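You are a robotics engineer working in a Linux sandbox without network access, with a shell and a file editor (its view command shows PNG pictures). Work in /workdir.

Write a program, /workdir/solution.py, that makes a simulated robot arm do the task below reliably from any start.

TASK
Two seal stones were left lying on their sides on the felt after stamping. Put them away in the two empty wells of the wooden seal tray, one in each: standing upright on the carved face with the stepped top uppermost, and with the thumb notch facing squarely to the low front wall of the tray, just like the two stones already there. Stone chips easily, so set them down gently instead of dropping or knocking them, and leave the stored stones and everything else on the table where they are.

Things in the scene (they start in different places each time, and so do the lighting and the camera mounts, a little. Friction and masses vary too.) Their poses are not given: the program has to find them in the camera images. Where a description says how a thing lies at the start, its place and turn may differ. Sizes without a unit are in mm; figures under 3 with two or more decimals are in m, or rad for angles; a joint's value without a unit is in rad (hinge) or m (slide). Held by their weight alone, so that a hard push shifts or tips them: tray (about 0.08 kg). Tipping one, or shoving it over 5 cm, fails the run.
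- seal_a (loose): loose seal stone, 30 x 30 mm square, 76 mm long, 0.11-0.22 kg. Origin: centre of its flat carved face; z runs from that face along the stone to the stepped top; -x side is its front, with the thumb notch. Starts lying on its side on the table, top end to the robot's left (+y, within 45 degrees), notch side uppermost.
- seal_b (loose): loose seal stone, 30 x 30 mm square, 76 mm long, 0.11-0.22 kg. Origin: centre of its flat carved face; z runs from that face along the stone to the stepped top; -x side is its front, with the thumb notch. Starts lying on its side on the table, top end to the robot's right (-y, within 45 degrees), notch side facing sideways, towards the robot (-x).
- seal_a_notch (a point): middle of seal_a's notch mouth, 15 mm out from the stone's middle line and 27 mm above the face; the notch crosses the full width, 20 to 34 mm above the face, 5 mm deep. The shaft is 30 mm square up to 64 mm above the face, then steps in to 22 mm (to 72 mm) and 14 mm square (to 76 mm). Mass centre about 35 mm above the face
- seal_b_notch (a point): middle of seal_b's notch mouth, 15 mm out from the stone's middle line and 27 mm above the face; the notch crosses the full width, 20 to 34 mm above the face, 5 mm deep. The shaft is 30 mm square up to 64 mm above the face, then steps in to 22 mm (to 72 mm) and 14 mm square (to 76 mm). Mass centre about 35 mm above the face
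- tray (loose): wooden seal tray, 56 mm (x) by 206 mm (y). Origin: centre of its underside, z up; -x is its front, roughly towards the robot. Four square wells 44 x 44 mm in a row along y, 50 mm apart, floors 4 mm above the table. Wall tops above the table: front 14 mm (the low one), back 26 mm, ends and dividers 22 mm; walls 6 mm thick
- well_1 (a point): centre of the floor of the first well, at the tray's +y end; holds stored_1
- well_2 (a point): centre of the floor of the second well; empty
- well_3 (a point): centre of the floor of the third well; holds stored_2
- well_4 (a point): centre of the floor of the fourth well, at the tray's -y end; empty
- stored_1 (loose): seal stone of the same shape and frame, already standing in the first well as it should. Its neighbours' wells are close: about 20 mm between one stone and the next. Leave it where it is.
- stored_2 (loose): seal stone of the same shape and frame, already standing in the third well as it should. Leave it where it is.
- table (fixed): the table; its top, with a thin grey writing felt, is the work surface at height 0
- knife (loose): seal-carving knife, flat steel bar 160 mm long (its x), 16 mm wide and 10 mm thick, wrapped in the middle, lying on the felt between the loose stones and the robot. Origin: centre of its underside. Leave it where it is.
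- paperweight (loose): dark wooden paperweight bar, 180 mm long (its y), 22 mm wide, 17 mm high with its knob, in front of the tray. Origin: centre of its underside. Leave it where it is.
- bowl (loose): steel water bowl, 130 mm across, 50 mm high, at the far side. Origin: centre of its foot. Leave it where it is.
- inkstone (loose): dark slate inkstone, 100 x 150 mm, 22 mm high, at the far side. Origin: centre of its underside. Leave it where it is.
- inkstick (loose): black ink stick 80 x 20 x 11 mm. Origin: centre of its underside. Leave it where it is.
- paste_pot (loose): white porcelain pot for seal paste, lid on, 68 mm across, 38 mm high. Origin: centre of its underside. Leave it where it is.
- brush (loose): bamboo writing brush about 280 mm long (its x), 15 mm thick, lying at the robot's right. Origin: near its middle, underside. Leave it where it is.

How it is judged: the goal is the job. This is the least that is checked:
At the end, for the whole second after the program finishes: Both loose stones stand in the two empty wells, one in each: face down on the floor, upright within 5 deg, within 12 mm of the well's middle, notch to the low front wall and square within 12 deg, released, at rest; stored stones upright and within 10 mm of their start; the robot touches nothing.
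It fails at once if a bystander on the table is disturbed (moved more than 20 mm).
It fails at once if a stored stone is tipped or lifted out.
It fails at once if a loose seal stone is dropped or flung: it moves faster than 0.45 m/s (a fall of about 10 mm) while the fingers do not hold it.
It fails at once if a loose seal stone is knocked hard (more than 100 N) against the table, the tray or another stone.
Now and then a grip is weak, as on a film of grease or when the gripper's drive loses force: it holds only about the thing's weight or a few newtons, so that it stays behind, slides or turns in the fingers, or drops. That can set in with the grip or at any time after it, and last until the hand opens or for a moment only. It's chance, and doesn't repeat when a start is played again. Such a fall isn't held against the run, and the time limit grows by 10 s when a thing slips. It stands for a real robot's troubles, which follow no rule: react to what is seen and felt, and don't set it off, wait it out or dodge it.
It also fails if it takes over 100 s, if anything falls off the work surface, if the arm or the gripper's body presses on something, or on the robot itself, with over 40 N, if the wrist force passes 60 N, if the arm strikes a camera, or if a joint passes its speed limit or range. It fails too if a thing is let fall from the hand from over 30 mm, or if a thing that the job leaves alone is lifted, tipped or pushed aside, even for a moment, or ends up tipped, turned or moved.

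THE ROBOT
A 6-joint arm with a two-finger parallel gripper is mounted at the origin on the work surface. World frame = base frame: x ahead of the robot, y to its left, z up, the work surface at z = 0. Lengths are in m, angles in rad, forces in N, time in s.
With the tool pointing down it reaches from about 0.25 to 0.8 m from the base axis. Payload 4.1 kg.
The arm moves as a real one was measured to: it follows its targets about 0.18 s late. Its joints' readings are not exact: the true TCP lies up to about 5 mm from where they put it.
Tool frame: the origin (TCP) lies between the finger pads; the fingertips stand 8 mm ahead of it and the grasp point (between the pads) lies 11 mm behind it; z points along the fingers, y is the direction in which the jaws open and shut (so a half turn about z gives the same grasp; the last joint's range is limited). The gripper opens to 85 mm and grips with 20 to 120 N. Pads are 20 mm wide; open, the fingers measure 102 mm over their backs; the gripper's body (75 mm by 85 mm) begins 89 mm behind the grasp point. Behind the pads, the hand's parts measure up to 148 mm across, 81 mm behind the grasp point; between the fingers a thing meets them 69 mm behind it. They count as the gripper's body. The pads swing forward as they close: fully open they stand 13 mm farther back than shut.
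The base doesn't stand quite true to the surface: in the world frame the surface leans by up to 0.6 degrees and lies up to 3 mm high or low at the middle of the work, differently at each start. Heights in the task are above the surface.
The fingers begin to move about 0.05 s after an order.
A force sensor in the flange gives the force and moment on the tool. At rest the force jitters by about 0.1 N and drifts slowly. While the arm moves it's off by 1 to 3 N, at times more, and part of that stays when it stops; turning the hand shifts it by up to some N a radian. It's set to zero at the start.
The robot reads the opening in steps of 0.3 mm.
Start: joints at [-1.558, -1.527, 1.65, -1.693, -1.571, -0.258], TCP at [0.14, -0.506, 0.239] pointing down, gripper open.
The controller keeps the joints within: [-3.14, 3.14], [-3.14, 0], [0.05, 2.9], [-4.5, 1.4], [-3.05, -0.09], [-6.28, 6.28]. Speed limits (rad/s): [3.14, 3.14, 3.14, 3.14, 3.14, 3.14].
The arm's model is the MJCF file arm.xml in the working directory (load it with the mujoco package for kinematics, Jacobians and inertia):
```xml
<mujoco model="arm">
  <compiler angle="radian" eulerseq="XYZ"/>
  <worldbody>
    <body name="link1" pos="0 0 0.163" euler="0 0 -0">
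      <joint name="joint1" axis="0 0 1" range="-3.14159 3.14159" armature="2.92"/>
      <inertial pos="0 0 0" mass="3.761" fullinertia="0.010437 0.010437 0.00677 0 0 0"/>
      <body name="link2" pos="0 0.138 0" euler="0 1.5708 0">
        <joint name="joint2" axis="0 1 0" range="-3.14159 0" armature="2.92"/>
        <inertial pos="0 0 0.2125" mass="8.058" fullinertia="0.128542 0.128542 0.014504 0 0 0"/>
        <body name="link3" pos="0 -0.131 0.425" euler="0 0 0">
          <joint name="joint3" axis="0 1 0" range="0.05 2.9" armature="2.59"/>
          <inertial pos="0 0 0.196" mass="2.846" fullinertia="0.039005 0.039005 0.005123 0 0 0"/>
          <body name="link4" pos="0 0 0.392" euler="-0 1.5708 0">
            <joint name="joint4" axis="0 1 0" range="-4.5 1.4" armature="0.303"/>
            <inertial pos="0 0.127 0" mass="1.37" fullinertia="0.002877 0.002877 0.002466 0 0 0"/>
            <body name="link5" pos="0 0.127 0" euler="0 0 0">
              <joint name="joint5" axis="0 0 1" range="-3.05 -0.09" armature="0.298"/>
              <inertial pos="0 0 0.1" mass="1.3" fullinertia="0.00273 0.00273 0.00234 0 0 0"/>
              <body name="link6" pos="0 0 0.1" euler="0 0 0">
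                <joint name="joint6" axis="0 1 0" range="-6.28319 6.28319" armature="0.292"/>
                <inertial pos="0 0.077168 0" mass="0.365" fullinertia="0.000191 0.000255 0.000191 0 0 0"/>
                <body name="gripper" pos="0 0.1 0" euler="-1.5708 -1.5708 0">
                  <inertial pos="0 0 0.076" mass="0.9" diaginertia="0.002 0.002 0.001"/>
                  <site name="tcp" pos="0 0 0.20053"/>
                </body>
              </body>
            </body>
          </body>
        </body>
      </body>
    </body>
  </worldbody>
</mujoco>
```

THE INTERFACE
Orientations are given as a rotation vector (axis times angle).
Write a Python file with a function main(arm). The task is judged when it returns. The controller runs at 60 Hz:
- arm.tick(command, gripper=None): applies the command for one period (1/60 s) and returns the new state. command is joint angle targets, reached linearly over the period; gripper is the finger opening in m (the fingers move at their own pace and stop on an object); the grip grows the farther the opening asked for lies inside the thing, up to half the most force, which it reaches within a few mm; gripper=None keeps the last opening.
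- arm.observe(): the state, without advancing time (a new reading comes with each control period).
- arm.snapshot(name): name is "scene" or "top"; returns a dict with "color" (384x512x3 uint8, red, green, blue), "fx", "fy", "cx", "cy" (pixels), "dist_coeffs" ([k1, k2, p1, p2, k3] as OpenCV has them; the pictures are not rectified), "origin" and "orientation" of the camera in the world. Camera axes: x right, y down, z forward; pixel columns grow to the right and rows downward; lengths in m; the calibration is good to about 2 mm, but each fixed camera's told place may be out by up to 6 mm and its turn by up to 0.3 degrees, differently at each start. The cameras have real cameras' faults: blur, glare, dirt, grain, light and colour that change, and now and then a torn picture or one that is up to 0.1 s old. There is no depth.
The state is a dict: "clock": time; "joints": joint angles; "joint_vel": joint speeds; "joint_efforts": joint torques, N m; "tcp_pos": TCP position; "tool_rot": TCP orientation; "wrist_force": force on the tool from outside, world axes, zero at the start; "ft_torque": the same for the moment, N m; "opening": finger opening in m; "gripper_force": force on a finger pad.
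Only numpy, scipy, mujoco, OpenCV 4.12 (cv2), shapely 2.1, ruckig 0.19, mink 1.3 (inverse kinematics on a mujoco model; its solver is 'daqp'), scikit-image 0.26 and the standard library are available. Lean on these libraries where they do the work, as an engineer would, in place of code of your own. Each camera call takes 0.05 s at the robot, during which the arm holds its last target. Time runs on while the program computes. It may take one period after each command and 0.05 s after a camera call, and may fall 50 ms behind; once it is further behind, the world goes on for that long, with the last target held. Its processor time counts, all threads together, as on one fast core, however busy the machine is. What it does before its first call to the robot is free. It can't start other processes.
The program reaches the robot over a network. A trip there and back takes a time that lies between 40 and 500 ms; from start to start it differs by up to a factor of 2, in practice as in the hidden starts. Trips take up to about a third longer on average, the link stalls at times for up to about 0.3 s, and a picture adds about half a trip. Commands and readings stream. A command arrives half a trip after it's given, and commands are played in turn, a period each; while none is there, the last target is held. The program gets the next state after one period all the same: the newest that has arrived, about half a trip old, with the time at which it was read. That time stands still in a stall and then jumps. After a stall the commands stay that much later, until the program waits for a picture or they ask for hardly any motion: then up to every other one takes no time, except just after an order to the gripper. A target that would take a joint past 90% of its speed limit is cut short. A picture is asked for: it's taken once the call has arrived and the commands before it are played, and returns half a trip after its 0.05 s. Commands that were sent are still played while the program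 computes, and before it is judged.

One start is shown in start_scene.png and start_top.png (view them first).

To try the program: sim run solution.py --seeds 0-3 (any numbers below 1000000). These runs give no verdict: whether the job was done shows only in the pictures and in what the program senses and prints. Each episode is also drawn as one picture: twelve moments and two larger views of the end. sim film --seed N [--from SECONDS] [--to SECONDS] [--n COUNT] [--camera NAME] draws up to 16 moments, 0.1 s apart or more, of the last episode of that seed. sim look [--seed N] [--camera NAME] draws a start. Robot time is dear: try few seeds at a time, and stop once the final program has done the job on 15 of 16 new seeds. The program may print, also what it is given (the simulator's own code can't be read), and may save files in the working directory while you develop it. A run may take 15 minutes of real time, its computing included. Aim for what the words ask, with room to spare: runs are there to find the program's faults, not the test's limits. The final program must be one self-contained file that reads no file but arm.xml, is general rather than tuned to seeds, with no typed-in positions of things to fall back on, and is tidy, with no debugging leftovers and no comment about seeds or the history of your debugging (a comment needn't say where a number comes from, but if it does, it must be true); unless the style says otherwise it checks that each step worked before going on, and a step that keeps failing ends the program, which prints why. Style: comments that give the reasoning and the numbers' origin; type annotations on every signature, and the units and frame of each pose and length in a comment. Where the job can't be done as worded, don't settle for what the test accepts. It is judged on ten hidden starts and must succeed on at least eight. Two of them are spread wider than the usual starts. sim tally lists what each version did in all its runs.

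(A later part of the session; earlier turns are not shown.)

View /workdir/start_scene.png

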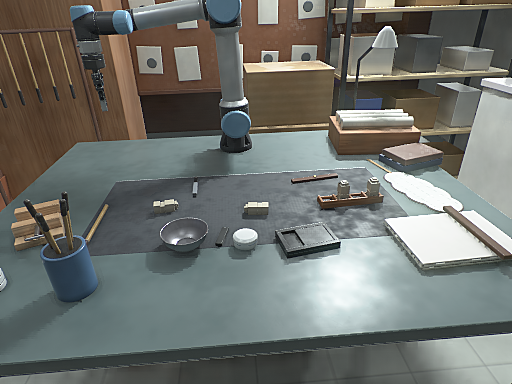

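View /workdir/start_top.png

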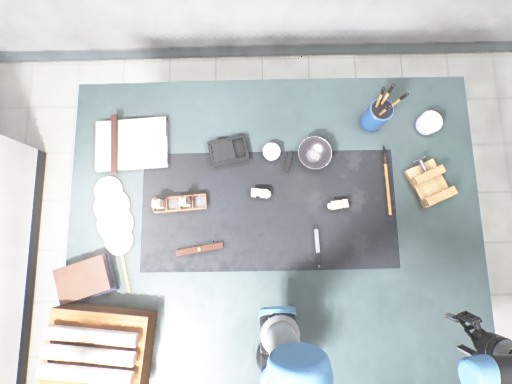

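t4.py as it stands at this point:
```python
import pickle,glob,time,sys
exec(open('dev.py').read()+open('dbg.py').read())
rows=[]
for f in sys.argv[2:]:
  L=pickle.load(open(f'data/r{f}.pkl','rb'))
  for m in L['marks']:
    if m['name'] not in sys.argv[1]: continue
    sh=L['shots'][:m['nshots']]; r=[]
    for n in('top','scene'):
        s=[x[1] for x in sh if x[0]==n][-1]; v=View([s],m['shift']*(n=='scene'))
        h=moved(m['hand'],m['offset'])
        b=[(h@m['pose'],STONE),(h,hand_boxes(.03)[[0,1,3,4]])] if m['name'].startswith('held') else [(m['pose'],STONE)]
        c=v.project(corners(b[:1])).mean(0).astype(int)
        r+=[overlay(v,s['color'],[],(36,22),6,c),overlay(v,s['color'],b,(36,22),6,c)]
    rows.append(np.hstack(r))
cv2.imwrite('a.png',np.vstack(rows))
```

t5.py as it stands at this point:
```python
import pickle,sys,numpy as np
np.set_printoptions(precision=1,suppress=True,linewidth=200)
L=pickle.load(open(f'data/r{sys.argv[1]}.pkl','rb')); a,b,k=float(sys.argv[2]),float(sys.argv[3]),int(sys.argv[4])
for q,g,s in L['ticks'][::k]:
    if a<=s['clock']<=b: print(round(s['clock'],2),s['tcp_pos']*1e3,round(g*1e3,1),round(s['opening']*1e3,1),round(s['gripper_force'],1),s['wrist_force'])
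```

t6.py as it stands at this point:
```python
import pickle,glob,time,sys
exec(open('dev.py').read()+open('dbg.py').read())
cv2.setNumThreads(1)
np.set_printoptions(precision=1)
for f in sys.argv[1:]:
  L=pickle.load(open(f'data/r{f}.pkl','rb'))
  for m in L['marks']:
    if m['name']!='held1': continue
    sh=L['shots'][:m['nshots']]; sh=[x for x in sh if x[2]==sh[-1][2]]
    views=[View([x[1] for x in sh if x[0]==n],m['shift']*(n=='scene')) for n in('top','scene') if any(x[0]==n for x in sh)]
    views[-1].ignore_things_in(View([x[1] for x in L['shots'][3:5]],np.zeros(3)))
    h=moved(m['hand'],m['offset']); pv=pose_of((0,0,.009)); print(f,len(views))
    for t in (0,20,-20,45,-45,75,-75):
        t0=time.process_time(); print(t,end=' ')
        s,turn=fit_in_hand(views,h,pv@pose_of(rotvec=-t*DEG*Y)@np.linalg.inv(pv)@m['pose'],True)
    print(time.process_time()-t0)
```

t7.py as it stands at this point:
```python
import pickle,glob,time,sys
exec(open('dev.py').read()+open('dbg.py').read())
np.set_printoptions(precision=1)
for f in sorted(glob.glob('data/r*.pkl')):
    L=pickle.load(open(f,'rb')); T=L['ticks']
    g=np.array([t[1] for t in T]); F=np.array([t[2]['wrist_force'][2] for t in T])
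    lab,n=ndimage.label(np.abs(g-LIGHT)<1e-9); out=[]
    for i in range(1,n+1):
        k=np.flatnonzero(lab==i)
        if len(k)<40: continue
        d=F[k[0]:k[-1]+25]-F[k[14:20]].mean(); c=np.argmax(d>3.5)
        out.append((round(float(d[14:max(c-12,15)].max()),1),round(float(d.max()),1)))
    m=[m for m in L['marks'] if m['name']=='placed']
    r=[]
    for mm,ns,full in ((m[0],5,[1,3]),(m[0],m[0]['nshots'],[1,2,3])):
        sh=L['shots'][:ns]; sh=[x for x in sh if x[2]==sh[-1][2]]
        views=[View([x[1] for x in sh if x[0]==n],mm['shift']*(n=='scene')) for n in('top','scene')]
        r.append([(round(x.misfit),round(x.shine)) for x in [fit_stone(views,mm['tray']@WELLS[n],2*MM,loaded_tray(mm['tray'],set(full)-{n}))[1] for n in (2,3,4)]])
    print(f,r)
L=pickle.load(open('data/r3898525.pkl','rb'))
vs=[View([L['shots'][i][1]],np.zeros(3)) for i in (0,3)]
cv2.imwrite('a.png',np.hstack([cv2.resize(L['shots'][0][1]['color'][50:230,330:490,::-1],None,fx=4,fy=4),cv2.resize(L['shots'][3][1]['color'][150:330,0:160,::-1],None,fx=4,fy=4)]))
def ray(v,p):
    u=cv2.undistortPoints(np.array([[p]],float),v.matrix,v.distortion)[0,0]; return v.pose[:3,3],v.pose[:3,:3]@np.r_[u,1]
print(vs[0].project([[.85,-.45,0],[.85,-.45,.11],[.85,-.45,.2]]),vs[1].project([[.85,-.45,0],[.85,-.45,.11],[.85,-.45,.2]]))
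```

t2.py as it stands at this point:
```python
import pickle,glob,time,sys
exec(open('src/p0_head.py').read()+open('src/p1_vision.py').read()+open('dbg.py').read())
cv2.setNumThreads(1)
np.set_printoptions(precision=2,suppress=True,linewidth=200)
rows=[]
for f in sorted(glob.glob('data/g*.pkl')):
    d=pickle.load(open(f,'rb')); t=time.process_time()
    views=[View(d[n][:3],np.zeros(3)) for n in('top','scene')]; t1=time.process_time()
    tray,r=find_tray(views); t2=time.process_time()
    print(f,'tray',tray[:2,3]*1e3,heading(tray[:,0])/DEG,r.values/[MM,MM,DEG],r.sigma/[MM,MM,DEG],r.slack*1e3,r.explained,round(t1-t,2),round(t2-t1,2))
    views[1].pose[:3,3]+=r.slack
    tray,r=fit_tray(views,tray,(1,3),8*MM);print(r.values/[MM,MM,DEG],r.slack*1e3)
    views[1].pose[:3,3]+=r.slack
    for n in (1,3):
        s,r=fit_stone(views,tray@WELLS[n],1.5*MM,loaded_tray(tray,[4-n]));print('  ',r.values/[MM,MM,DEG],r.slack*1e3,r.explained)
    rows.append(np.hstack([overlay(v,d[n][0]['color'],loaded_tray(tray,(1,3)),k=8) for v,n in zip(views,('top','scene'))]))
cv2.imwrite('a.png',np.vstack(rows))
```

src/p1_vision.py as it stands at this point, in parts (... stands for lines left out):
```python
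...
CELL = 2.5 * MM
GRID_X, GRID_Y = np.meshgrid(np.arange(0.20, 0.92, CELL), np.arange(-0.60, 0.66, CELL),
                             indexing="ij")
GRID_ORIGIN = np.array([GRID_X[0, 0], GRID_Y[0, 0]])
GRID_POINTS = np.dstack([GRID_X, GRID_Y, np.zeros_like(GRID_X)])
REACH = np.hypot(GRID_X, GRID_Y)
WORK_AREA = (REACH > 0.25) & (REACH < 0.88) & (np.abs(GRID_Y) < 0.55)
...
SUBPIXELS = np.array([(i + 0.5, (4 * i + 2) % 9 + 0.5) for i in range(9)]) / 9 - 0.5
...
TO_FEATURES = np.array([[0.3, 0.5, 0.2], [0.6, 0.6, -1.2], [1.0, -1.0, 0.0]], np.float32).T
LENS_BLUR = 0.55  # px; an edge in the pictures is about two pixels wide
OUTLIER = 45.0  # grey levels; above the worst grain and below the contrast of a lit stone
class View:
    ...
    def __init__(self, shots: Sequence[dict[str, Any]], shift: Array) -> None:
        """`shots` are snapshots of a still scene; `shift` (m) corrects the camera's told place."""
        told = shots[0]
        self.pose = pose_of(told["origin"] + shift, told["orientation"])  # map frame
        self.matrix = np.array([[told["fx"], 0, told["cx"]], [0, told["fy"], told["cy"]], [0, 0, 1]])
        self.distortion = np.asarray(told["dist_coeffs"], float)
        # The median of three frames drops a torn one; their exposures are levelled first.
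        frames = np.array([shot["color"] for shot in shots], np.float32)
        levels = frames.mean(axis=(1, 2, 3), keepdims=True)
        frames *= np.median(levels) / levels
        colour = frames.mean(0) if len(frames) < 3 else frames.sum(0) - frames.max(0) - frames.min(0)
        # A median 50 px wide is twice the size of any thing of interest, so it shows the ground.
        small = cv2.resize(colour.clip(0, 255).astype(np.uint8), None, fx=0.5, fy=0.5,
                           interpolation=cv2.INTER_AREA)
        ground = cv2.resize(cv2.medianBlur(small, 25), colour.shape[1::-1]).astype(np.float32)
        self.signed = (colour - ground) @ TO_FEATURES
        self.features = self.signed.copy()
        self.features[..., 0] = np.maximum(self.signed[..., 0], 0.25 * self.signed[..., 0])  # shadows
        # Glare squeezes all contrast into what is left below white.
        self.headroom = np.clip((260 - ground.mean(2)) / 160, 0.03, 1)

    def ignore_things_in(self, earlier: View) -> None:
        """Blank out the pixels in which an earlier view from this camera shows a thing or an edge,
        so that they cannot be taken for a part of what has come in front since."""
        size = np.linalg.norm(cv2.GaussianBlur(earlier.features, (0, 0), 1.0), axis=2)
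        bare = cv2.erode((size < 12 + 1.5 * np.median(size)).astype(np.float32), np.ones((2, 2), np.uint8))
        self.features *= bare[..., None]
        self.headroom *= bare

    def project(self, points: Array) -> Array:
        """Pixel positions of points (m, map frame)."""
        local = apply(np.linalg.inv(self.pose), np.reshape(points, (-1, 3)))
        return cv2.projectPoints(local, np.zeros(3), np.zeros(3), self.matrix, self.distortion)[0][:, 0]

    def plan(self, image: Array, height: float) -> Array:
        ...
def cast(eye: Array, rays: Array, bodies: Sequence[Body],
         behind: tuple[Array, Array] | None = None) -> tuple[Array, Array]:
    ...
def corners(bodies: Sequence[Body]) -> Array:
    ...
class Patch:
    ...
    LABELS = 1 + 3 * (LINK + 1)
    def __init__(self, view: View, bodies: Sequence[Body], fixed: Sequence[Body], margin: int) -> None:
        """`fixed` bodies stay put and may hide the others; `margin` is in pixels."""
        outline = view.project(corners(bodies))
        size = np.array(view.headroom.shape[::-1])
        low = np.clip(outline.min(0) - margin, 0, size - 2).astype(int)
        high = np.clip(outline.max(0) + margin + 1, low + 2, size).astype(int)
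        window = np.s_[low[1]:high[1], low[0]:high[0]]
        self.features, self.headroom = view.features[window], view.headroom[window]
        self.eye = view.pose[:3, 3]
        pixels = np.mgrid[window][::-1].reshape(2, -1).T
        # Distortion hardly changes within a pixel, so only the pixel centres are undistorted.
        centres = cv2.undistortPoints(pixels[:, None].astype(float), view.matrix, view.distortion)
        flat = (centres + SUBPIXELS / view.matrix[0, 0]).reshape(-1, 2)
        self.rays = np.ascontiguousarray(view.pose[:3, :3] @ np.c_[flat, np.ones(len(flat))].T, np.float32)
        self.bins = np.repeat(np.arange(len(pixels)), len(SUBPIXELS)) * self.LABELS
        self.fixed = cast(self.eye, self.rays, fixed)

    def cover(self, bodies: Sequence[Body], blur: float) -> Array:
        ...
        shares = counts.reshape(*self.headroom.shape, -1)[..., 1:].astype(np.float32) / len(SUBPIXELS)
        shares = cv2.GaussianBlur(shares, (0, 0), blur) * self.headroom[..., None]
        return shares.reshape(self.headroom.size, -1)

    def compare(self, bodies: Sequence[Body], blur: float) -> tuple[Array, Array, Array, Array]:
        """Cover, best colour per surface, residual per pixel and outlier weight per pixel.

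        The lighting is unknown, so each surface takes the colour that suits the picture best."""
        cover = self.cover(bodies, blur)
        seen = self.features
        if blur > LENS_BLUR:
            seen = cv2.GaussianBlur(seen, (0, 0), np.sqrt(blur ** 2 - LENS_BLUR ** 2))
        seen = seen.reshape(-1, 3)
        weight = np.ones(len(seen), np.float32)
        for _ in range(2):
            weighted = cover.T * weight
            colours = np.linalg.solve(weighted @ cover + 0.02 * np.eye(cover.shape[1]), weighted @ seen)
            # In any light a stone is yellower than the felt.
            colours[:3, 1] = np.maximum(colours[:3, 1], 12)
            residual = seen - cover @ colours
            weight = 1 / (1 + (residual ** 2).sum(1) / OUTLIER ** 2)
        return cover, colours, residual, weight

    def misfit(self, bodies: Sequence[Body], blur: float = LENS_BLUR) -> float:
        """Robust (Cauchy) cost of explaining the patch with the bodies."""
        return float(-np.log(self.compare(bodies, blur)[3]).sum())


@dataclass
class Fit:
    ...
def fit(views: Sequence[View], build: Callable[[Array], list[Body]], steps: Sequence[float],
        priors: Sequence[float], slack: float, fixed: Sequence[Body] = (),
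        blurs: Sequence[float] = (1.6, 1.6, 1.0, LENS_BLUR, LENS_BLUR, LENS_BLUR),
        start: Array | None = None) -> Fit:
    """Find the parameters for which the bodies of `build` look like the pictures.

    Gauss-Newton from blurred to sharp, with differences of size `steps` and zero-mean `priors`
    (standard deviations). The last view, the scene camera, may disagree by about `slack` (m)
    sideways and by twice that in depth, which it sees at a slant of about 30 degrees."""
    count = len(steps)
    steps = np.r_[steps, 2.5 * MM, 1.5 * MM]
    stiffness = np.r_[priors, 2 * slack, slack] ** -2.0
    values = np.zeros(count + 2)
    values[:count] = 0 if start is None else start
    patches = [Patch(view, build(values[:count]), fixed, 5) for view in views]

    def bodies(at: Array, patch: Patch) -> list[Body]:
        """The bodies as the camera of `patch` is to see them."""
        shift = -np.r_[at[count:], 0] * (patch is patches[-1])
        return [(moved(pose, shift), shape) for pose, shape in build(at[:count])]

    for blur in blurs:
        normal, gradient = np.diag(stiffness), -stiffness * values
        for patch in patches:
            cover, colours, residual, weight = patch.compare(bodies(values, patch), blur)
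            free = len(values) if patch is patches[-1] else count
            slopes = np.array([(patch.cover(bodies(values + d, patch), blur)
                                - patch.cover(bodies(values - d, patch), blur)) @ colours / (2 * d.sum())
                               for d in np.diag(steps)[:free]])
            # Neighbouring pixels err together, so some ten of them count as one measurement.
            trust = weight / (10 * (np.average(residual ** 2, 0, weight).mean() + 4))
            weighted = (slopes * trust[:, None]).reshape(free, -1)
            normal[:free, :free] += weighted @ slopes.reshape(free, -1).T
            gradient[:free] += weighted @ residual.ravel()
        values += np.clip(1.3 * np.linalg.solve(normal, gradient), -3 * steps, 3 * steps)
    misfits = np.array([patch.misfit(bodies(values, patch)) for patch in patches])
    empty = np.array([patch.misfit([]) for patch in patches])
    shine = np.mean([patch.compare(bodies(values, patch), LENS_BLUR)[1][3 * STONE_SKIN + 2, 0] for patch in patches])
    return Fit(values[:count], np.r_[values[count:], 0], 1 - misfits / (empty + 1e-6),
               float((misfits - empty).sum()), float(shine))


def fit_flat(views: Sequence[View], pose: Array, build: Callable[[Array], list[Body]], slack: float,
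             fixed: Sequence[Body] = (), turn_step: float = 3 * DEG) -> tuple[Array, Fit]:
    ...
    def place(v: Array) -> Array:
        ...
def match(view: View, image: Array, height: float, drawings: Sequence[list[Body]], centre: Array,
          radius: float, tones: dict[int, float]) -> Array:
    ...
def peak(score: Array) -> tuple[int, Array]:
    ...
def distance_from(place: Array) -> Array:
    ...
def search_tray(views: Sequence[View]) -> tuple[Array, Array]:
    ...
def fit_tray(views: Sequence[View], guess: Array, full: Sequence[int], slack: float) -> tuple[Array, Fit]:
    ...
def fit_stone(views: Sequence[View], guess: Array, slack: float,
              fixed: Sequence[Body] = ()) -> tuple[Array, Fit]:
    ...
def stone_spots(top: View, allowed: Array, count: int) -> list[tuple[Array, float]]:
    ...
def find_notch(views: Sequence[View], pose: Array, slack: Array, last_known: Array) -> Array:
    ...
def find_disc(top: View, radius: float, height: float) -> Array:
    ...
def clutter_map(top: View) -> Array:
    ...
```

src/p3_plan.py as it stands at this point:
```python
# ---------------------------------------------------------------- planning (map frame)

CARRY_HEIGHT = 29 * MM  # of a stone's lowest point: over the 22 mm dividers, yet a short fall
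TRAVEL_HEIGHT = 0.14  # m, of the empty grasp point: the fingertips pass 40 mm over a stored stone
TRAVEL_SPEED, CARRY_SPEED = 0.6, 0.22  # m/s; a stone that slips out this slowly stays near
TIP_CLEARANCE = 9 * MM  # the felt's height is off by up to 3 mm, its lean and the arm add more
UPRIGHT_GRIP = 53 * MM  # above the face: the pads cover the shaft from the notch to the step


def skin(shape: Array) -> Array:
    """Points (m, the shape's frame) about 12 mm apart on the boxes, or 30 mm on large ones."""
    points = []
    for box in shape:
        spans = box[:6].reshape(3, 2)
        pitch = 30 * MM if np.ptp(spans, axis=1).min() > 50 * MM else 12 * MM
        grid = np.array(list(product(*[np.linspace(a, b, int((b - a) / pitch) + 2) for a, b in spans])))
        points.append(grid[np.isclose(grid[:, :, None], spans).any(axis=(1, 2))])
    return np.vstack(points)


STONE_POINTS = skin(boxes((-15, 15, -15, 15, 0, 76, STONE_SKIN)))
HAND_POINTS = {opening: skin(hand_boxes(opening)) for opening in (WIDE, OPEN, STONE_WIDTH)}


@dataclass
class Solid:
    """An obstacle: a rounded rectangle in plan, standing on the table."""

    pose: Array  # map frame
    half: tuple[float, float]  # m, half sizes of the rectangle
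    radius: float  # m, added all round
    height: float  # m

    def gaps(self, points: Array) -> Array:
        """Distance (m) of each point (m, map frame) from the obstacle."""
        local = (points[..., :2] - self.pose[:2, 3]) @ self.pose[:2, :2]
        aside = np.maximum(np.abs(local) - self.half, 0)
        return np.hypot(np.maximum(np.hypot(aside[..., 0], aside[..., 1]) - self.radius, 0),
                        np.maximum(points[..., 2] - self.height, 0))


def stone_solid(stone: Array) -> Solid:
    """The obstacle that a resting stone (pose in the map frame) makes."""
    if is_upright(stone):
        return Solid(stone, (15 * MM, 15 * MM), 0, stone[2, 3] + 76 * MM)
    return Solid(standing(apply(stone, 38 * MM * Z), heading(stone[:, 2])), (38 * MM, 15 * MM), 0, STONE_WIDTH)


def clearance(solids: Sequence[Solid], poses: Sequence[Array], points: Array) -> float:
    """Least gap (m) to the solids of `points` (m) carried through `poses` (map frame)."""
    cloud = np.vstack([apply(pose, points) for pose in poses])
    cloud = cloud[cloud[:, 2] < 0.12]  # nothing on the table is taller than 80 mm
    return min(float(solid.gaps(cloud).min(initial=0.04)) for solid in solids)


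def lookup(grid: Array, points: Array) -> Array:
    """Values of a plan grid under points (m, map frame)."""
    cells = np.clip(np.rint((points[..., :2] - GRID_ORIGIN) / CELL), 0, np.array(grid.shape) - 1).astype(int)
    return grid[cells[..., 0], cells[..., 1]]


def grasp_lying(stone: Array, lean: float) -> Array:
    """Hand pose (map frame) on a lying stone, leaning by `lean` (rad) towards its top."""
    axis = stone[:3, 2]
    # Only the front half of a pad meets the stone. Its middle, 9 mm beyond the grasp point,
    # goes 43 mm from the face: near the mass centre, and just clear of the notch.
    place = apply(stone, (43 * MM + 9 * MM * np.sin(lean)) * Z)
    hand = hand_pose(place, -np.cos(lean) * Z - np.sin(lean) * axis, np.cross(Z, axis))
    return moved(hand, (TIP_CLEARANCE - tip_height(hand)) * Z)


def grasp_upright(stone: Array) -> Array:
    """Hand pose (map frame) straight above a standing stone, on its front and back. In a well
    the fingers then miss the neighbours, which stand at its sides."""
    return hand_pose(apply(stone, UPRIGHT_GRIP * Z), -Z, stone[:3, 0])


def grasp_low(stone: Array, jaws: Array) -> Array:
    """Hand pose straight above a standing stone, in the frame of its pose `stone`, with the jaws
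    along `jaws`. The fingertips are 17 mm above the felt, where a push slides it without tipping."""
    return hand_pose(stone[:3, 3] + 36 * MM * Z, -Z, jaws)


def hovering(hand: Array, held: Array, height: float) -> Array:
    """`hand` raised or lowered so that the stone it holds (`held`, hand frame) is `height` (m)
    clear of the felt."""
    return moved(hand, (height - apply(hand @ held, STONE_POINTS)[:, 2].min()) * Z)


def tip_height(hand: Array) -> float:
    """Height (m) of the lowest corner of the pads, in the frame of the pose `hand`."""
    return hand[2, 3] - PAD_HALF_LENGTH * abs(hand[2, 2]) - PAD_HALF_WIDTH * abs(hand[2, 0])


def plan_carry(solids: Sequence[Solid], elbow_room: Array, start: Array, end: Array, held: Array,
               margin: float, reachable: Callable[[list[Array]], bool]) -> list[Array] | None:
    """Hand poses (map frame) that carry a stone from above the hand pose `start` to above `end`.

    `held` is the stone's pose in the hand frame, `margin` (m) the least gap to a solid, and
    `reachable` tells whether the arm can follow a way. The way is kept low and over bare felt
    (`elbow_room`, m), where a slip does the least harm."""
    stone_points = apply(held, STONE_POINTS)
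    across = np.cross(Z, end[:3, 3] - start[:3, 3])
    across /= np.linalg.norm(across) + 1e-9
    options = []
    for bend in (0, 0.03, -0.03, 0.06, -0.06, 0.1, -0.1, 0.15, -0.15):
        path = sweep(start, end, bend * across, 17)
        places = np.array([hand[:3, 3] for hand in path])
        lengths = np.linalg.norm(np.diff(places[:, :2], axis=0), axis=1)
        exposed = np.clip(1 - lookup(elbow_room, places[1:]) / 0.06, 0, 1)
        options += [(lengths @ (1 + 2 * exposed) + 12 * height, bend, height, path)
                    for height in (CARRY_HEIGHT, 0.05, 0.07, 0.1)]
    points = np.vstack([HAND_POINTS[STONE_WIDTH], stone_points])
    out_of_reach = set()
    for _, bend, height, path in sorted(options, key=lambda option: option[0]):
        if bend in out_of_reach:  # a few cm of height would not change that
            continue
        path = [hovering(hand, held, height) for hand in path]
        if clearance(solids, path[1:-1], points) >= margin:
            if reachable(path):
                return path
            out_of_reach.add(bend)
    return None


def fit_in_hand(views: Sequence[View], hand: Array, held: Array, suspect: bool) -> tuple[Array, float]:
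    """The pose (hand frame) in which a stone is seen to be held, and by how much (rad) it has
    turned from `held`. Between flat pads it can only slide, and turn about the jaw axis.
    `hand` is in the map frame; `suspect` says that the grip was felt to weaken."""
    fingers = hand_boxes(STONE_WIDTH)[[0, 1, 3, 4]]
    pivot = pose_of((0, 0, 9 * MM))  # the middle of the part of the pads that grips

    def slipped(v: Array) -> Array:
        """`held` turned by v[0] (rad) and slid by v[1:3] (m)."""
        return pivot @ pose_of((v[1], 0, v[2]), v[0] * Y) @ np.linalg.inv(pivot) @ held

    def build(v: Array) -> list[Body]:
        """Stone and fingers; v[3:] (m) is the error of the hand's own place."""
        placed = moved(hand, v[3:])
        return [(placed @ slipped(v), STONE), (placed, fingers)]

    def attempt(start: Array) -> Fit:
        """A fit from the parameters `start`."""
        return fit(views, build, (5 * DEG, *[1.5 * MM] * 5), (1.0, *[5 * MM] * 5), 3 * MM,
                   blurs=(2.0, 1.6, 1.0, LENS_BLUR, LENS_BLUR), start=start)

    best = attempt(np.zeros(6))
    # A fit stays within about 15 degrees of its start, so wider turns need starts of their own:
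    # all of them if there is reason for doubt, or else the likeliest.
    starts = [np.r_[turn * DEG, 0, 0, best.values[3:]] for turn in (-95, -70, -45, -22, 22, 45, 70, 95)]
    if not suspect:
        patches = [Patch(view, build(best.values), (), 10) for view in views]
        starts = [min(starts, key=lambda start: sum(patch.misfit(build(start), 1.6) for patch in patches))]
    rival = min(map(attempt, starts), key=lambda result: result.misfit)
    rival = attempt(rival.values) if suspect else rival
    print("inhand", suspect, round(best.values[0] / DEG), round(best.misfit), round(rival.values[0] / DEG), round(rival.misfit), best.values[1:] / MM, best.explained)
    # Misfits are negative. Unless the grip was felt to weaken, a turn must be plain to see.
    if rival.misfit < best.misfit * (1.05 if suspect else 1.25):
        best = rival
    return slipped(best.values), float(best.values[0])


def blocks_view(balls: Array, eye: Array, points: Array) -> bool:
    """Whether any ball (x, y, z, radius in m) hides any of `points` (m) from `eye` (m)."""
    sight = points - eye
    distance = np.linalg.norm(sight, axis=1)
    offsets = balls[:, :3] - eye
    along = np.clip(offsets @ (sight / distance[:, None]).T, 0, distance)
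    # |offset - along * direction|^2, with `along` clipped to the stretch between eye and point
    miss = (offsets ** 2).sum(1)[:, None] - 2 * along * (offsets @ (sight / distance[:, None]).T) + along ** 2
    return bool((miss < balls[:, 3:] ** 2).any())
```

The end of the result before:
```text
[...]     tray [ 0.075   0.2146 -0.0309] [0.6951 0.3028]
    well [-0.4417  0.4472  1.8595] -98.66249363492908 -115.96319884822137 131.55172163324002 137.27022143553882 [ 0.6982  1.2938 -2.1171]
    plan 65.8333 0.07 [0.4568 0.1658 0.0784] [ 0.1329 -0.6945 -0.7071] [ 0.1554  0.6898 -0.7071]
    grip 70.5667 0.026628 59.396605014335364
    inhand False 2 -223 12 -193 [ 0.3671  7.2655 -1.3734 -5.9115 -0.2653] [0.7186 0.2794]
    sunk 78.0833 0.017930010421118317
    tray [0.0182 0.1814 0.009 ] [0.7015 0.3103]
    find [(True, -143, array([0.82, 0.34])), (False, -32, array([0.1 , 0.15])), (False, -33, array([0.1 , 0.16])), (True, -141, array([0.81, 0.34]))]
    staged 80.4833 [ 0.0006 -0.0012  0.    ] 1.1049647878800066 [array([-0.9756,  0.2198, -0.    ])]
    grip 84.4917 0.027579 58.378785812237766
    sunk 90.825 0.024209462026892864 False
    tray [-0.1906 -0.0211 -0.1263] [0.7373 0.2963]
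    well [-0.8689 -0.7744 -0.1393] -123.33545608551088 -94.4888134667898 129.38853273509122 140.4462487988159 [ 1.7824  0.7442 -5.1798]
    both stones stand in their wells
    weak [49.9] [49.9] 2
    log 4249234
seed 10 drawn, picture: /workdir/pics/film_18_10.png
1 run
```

```bash
cd /workdir; python t4.py held1,found 4159305; python t5.py 4159305 17.8 25 6; sim film --seed 8 --from 19 --to 24.7 --n 12
```

View /workdir/a.png

```text
17.81 [433.8  39.8  21.9] 25.0 28.8 21.6 [-0.1 -0.8  1.8]
17.91 [433.9  39.8  22.1] 25.0 26.6 58.5 [-0.5 -1.9  7.1]
18.01 [433.9  39.8  22.1] 25.0 26.6 58.5 [ 0.  -1.9  7.2]
18.1 [433.9  39.8  22.1] 25.0 26.6 58.5 [ 0.  -2.   6.8]
18.21 [433.9  39.8  22.1] 25.0 26.6 58.5 [-0.  -2.   6.9]
18.31 [433.9  39.8  22.1] 25.0 26.6 58.5 [-0.1 -2.1  7.1]
18.41 [433.9  39.8  22.2] 25.0 26.6 58.7 [ 0.8 -0.1 -1.2]
18.5 [433.7  39.8  23.5] 25.0 26.6 58.8 [ 0.6 -0.1 -4.3]
18.61 [433.7  39.8  28.8] 25.0 26.6 58.8 [ 1.2  0.2 -4.3]
18.7 [433.8  39.8  35.7] 25.0 26.6 58.8 [ 1.  -0.3 -4.6]
18.81 [433.9  39.7  43.6] 25.0 26.6 58.8 [ 1.5 -0.8 -3.6]
18.9 [433.9  39.7  47.7] 25.0 26.6 58.8 [ 0.7  0.  -4. ]
19.01 [433.8  39.8  49.7] 25.0 26.6 58.8 [ 0.4  0.  -3.7]
19.11 [433.8  39.8  50.4] 25.0 26.6 58.8 [ 0.3 -0.3 -4.2]
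19.2 [433.7  39.9  50.7] 25.0 26.6 58.8 [ 0.2 -0.8 -5.1]
19.31 [433.3  40.4  52. ] 25.0 26.6 58.8 [ 1.9 -0.9 -5. ]
19.41 [432.4  42.   54.9] 25.0 26.6 58.8 [ 1.2 -0.5 -2.5]
19.51 [431.   44.3  59. ] 25.0 26.6 58.8 [ 2.2 -0.8 -3.3]
19.59 [429.7  46.5  62.5] 25.0 26.6 58.8 [-0.   1.2 -2.9]
19.7 [428.1  49.1  66.5] 25.0 26.6 58.8 [ 0.   2.4 -0.6]
19.81 [426.6  51.5  69.8] 25.0 26.6 58.8 [ 0.3  0.8 -0.9]
19.89 [425.5  53.1  71.6] 25.0 26.6 58.8 [-0.6  0.7  1.1]
20.01 [423.9  55.5  73.1] 25.0 26.6 58.8 [ 0.6  0.8 -0.5]
20.11 [422.4  57.5  73.4] 25.0 27.9 35.8 [0.7 1.2 1.5]
20.21 [420.8  59.6  72.8] 25.0 26.3 59.4 [ 0.   2.3 -0.7]
20.31 [419.4  62.   71.6] 25.0 26.3 59.4 [-0.7  1.7  1.5]
20.4 [418.9  64.1  70.6] 25.0 26.3 59.4 [-0.5  1.9 -0.1]
20.51 [419.1  65.9  70.2] 25.0 26.3 59.4 [-1.8  3.3 -0.8]
20.61 [419.4  66.5  69.8] 25.0 26.3 59.4 [-0.4  3.3 -0.1]
20.71 [419.6  66.7  68.1] 25.0 26.3 59.4 [-0.7  3.5 -0.2]
20.81 [419.6  66.7  65.6] 25.0 26.3 59.4 [-1.   3.2 -0.1]
24.05 [419.6  66.8  63.5] 25.0 26.3 59.4 [-1.   2.6  0.2]
24.16 [419.6  66.8  63.5] 25.0 26.3 59.4 [-1.   2.9  0.4]
24.26 [419.6  66.8  63.3] 25.0 26.3 59.4 [-1.   3.1  0.5]
24.34 [419.7  66.8  62.2] 25.0 26.3 59.4 [-1.1  2.9  0.8]
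24.45 [419.7  66.8  57.9] 25.0 26.3 59.4 [-0.2  2.7  1. ]
24.55 [419.7  66.8  50.8] 25.0 26.3 59.4 [-0.4  2.4  0.4]
24.66 [419.9  66.6  42.1] 25.0 26.3 62.7 [-9.3  8.7 42.3]
picture: /workdir/pics/part_1_8.png
```

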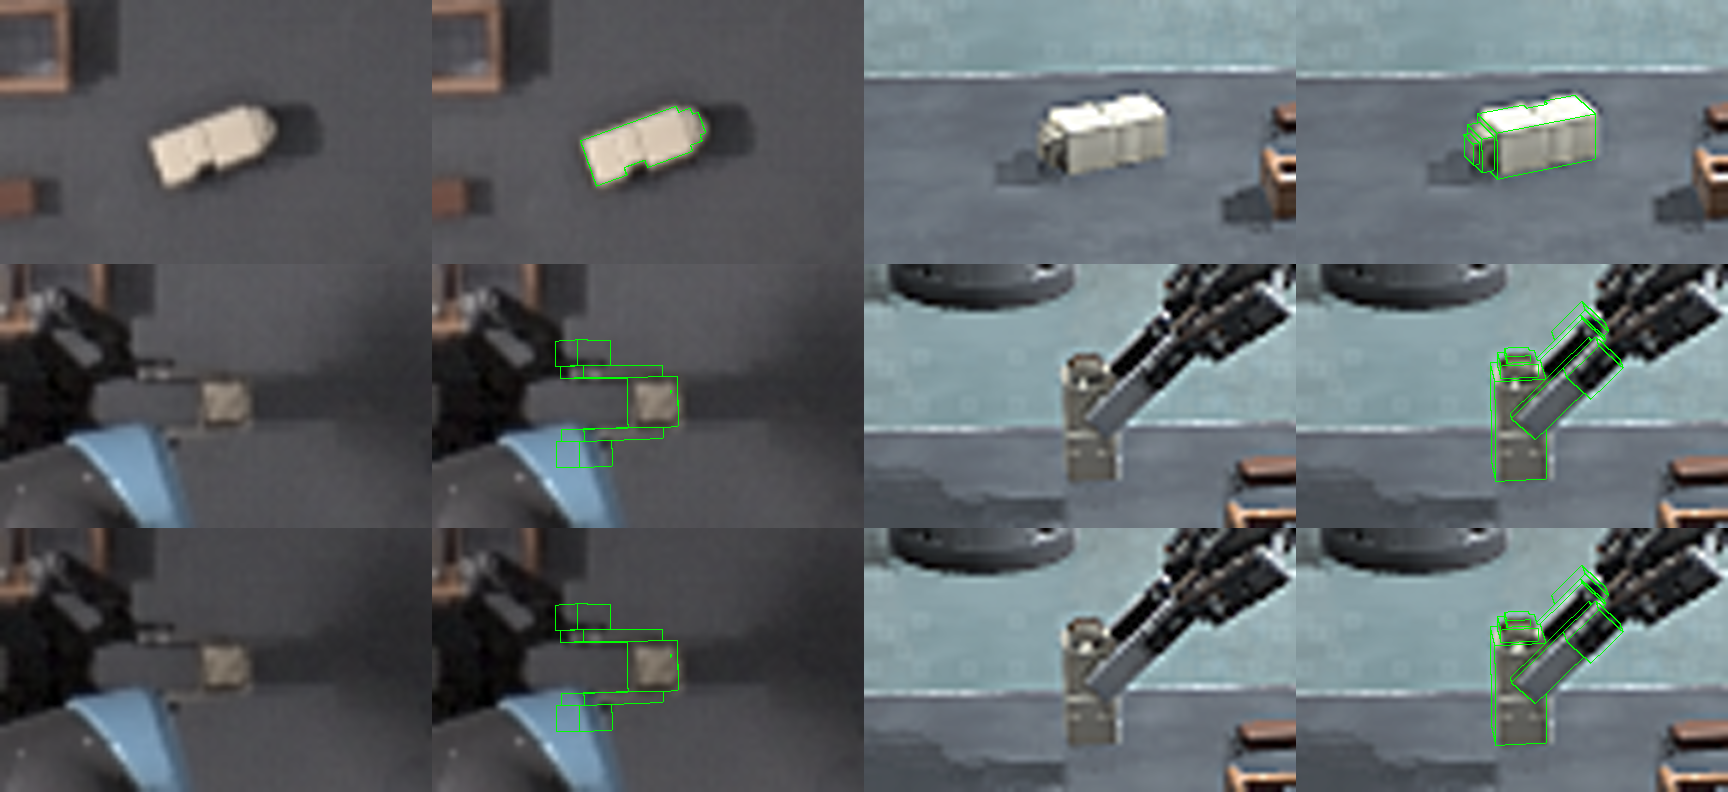

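```bash
cd /workdir; cat > t9.py <<'E'
import pickle,glob,time,sys
exec(open('dev.py').read()+open('dbg.py').read())
tiles=[]
for f in sorted(glob.glob('data/r*.pkl')):
  L=pickle.load(open(f,'rb'))
  ms=[m for m in L['marks'] if m['name']=='held1']
  for m in ms[:1]+ms[-1:]:
    sh=L['shots'][:m['nshots']][-3:]; r=[]
    for n in('top','scene'):
        ss=[x[1] for x in sh if x[0]==n] or [L['shots'][0][1]]; v=View(ss,m['shift']*(n=='scene'))
        col=np.mean([s['color'] for s in ss],0).astype(np.float32)
        b=cv2.GaussianBlur(col,(0,0),1.0)
        tint=((b[...,0]+b[...,1])/2-b[...,2])/(b.mean(2)+20)
        c=v.project(apply(moved(m['hand'],m['offset'])@m['pose'],STONE_MIDDLE))[0].astype(int)
        w=np.s_[c[1]-20:c[1]+20,c[0]-20:c[0]+20]
        r+=[col[w][...,::-1].astype(np.uint8),cv2.applyColorMap(np.clip(128+tint[w]*500,0,255).astype(np.uint8),cv2.COLORMAP_JET)]
    tiles.append(cv2.resize(np.hstack(r),None,fx=4,fy=4,interpolation=cv2.INTER_NEAREST))
tiles+=[tiles[0]*0]*(-len(tiles)%3)
cv2.imwrite('a.png',np.vstack([np.hstack(tiles[i:i+3]) for i in range(0,len(tiles),3)]))
E
python t9.py
```

View /workdir/a.png

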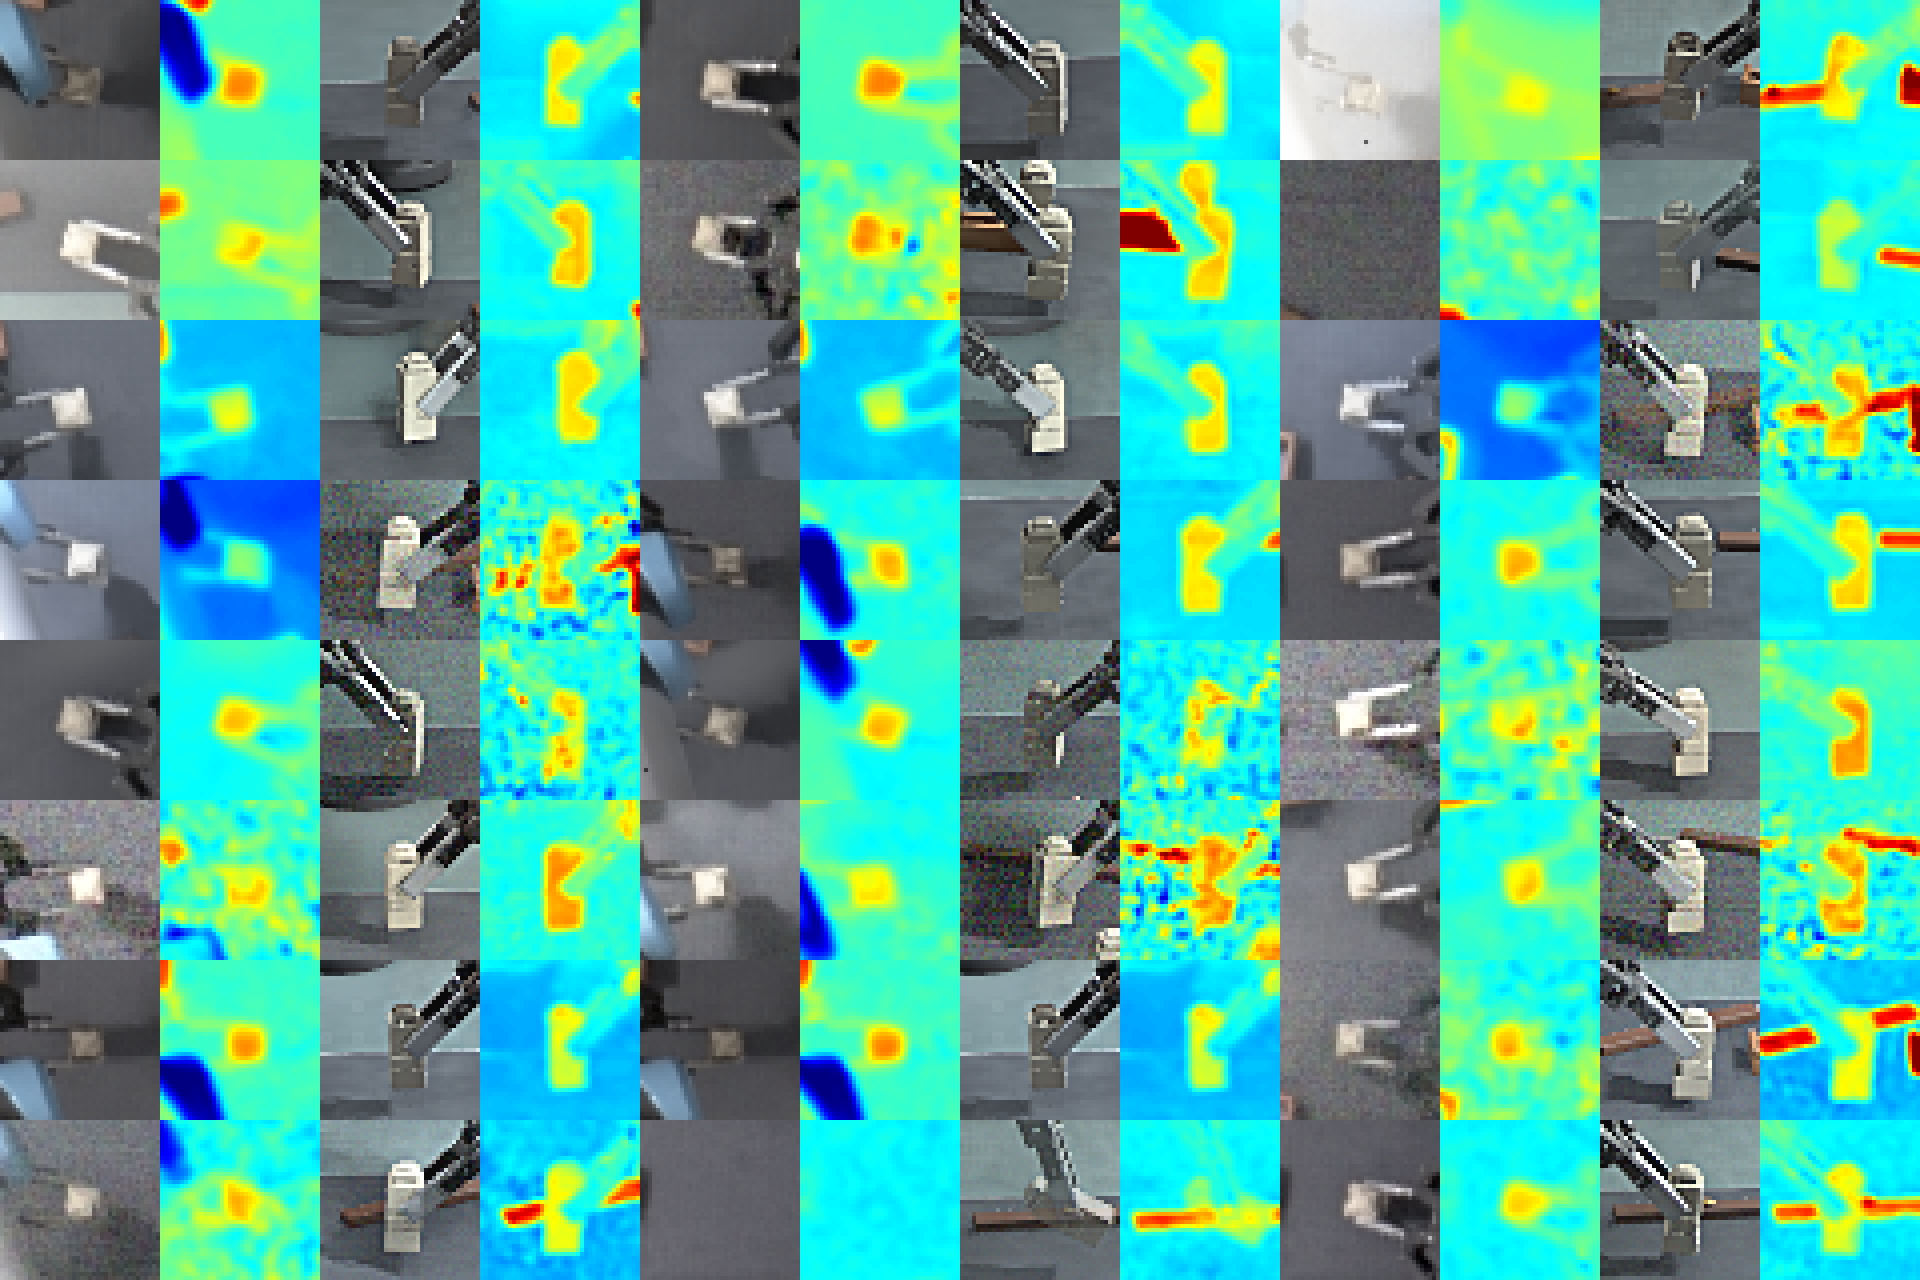

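```bash
cd /workdir; python - <<'E'
exec(open('ed.py').read())
load('src/p1_vision.py')
between("    def ignore_things_in","    def project",'''    def tint(self) -> Array:
        """Yellowness relative to brightness: the same all over a stone, in light or shade."""
        colour = cv2.GaussianBlur(self.colour, (0, 0), 0.7)
        tint = colour @ TO_FEATURES[:, 1] / (colour.mean(2) + 20)
        return tint - np.median(tint[self.window(GRID_POINTS[::16, ::16][WORK_AREA[::16, ::16]], 0)])

    def keep_silhouette(self, earlier: View, place: Array) -> None:
        """Reduce the view to the outline of the stone near `place` (m, map frame), for where the
        arm and its shadow are all around it. Yellow things in the `earlier` view are left out."""
        before = cv2.GaussianBlur(earlier.tint(), (0, 0), 1.0)
        self.headroom = cv2.erode((before < 0.09).astype(np.float32), np.ones((3, 3), np.uint8))
        around = self.window(place, 20)
        tint = self.tint()
        tint = (tint - np.percentile(tint[around], 35)) * self.headroom
        # The stone fills about an eighth of the window, and is the yellowest thing in it.
        level = np.percentile(cv2.GaussianBlur(tint, (0, 0), 1.5)[around], 96)
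        self.features = np.zeros_like(self.features)
        self.features[..., 1] = OUTLIER * np.clip(tint / max(level, 0.02), -0.5, 1.5)
        self.palette = np.zeros((Patch.LABELS - 1, 3), np.float32)
        self.palette[:, 1] = OUTLIER * np.repeat([1.0 if m == STONE_SKIN else 0.3 for m in range(LINK + 1)], 3)

    def window(self, points: Array, margin: int) -> tuple[slice, slice]:
        """Rows and columns that hold `points` (m, map frame), with `margin` pixels to spare."""
        outline = self.project(points)
        size = np.array(self.headroom.shape[::-1])
        low = np.clip(outline.min(0) - margin, 0, size - 2).astype(int)
        high = np.clip(outline.max(0) + margin + 1, low + 2, size).astype(int)
        return np.s_[low[1]:high[1], low[0]:high[0]]

''')
between("        outline = view.project(corners(bodies))","        self.features, self.headroom = view","        window = view.window(corners(bodies), margin)\n")
rep("        self.eye = view.pose[:3, 3]\n","        self.eye, self.palette = view.pose[:3, 3], view.palette\n")
rep('''        self.signed = (colour''','''        self.colour = colour
        self.palette: Array | None = None  # the features of each surface, where they are known
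        self.signed = (colour''')
rep('''            weighted = cover.T * weight
            colours = np.linalg.solve(weighted @ cover + 0.02 * np.eye(cover.shape[1]), weighted @ seen)
            # In any light a stone is yellower than the felt.
            colours[:3, 1] = np.maximum(colours[:3, 1], 12)
''','''            colours = self.palette
            if colours is None:
                weighted = cover.T * weight
                colours = np.linalg.solve(weighted @ cover + 0.02 * np.eye(cover.shape[1]), weighted @ seen)
                colours[:3, 1] = np.maximum(colours[:3, 1], 12)  # in any light a stone is yellower than felt
''')
rep("The lighting is unknown, so each surface takes the colour that suits the picture best.","The lighting is unknown, so each surface takes the colour that suits the picture best,\n        unless the view has a palette.")
rep('''    def misfit(self, bodies: Sequence[Body], blur: float = LENS_BLUR) -> float:''','''    def misfit(self, bodies: Sequence[Body]) -> float:''')
rep("self.compare(bodies, blur)[3]","self.compare(bodies, LENS_BLUR)[3]")
rep('''start: Array | None = None) -> Fit:''','''start: Array | None = None, margin: int = 5) -> Fit:''')
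rep("Patch(view, build(values[:count]), fixed, 5)","Patch(view, build(values[:count]), fixed, margin)")
save()
load('src/p3_plan.py')
between("def fit_in_hand","def blocks_view",'''def fit_in_hand(scene: View, hand: Array, held: Array, suspect: bool) -> tuple[Array, float]:
    """The pose (hand frame) in which a stone's silhouette shows it to be held, and by how much
    (rad) it has turned from `held`. Between flat pads it can only slide, and turn about the jaw
    axis. `hand` is in the map frame; `suspect` says that the grip was felt to weaken."""
    fingers = hand_boxes(STONE_WIDTH)[[0, 3]]
    pivot = pose_of((0, 0, 9 * MM))  # the middle of the part of the pads that grips

    def slipped(v: Array) -> Array:
        """`held` turned by v[0] (rad) and slid by v[1:] (m)."""
        return pivot @ pose_of((v[1], 0, v[2]), v[0] * Y) @ np.linalg.inv(pivot) @ held

    def attempt(turn: float) -> Fit:
        """A fit that starts from `turn` (rad)."""
        return fit([scene], lambda v: [(hand @ slipped(v), STONE), (hand, fingers)], (6 * DEG, 2 * MM, 2 * MM),
                   (1.0, 5 * MM, 5 * MM), 5 * MM, blurs=(3, 2, 1.5, 1, 1), start=np.array([turn, 0, 0]), margin=8)

    best = attempt(0)
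    # A fit only finds turns near its start, so wider ones need starts of their own.
    rival = min((attempt(turn * DEG) for turn in (-80, -40, 40, 80)), key=lambda result: result.misfit)
    print("inhand", suspect, round(best.values[0] / DEG), round(best.misfit), round(rival.values[0] / DEG), round(rival.misfit), best.values[1:] / MM, best.explained)
    # Misfits are negative. Unless the grip was felt to weaken, a wide turn must be plain to see.
    if rival.misfit < min(best.misfit, -10) * (1.1 if suspect else 1.4):
        best = rival
    return slipped(best.values), float(best.values[0])


''')
save()
E
cat src/p[0-4]*.py src/spy.py > dev.py
cat > t6.py <<'E'
import pickle,glob,time,sys,io,contextlib
exec(open('dev.py').read()+open('dbg.py').read())
cv2.setNumThreads(1)
for f in sorted(glob.glob('data/r*.pkl'))[int(sys.argv[1])::4]:
  L=pickle.load(open(f,'rb'))
  for m in L['marks']:
    if m['name']!='held1': continue
    sh=L['shots'][:m['nshots']][-2:]
    v=View([x[1] for x in sh],m['shift']); first=View([x[1] for x in L['shots'][3:5]],m['shift'])
    h=moved(m['hand'],m['offset']); pv=pose_of((0,0,.009)); v.keep_silhouette(first,h[:3,3]); o=[]
    for t in (0,20,-20,45,-45,75,-75):
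        t0=time.process_time(); b=io.StringIO()
        with contextlib.redirect_stdout(b): s,turn=fit_in_hand(v,h,pv@pose_of(rotvec=-t*DEG*Y)@np.linalg.inv(pv)@m['pose'],True)
        o.append(round(turn/DEG-t))
        if t==0: z=b.getvalue().strip()[12:]
    print(f[6:13],o,z,round(time.process_time()-t0,2))
E
export OMP_NUM_THREADS=1 OPENBLAS_NUM_THREADS=1; for i in 0 1 2 3; do python t6.py $i > o$i.txt 2>&1 & done; wait; cat o[0-3].txt
```

```text
3709081 [1, 1, 1, 2, 1, 1, 1] 1 -151 1 -151 [4.0499 3.9104] [0.6816] 0.52
3709081 [0, 0, 1, 2, -1, 0, 1] 0 -154 1 -153 [1.0995 5.8347] [0.7447] 0.61
3899258 [-2, -2, -1, 4, -5, 3, -1] -2 -107 -2 -110 [-1.2988  4.786 ] [0.3153] 0.78
3899258 [-3, -3, 0, 2, -6, -3, -1] -3 -106 0 -106 [ 3.6799 -0.2167] [0.2925] 0.59
4052915 [0, 0, 0, 1, 0, -7, 7] 0 -107 1 -107 [0.5634 2.9152] [0.2672] 0.71
4052915 [-1, -1, 0, 1, -3, -1, -2] -1 -139 -2 -138 [-1.4679  3.3626] [0.4095] 0.56
3819408 [-1, -2, -1, 3, -4, 0, 6] -1 -123 2 -125 [3.6682 9.5706] [0.5512] 0.53
3819408 [-1, -1, 0, 3, -4, 1, 0] -1 -130 1 -130 [3.4588 5.3691] [0.7834] 0.53
3920683 [4, 1, 2, 4, 3, 4, 3] 4 -148 4 -149 [0.0378 7.3928] [0.67] 0.61
3920683 [1, -1, 1, 2, -1, 0, 0] 1 -145 1 -145 [-2.863   5.3378] [0.8464] 0.57
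4159305 [0, -1, 0, 1, -2, -4, 0] 0 -132 0 -133 [-0.1156  3.7352] [0.599] 0.58
4159305 [-1, -1, 0, 1, -1, -5, 0] -1 -132 0 -132 [0.5857 3.8462] [0.5978] 0.61
3890253 [-3, -2, -3, -1, -6, -6, 165] -3 -81 163 -81 [1.0482 9.5082] [0.4889] 0.55
3890253 [0, 0, 1, 2, 0, 1, 1] 0 -143 0 -143 [4.8851 4.7157] [0.7925] 0.6
3974622 [-1, 0, 1, 2, -1, -5, 0] -1 -131 -1 -130 [6.5566 5.4651] [0.4201] 0.87
3974622 [1, 0, 0, 1, 0, 2, 1] 1 -122 0 -123 [2.2827 4.3543] [0.3891] 0.54
4211639 [2, 0, 3, -2, 1, -1, 3] 2 -105 -1 -106 [ 5.6951 14.2035] [0.6241] 0.62
4211639 [3, -2, 1, 6, -8, -2, -5] 3 -115 3 -112 [-2.5296 12.1793] [0.5106] 0.53
3898525 [3, 2, 3, 4, 3, 3, 2] 3 -147 2 -147 [ 3.9527 -3.1415] [0.6155] 0.56
3898525 [0, 0, 1, 2, -2, 2, 0] 0 -136 0 -136 [0.2035 7.6762] [0.7424] 0.54
3983440 [0, 4, -1, 5, -2, 1, 2] 0 -132 1 -133 [ 3.9005 10.2595] [0.746] 0.54
3983440 [1, 1, 1, 3, 0, 1, -1] 1 -139 2 -138 [-0.292   7.2587] [0.6265] 0.54
4249234 [-65, -63, -60, -69, 126, -71, 8] 9 -66 -65 -93 [  4.6981 -11.8246] [0.265] 0.57
4249234 [-67, -56, 124, -56, -57, -70, 141] 14 -53 -67 -88 [  1.6522 -14.0603] [0.2207] 0.5
4249234 [-2, -2, 1, 3, 3, -2, 1] -2 -115 5 -112 [-0.1728  0.2798] [0.509] 0.54
4249234 [-2, -1, -3, 3, 1, 0, -2] -2 -116 6 -112 [ 0.7418 -1.7635] [0.5367] 0.56
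4249234 [3, -2, 1, 6, -3, -1, 2] 3 -112 0 -120 [-3.6018 11.2407] [0.5131] 0.56
```

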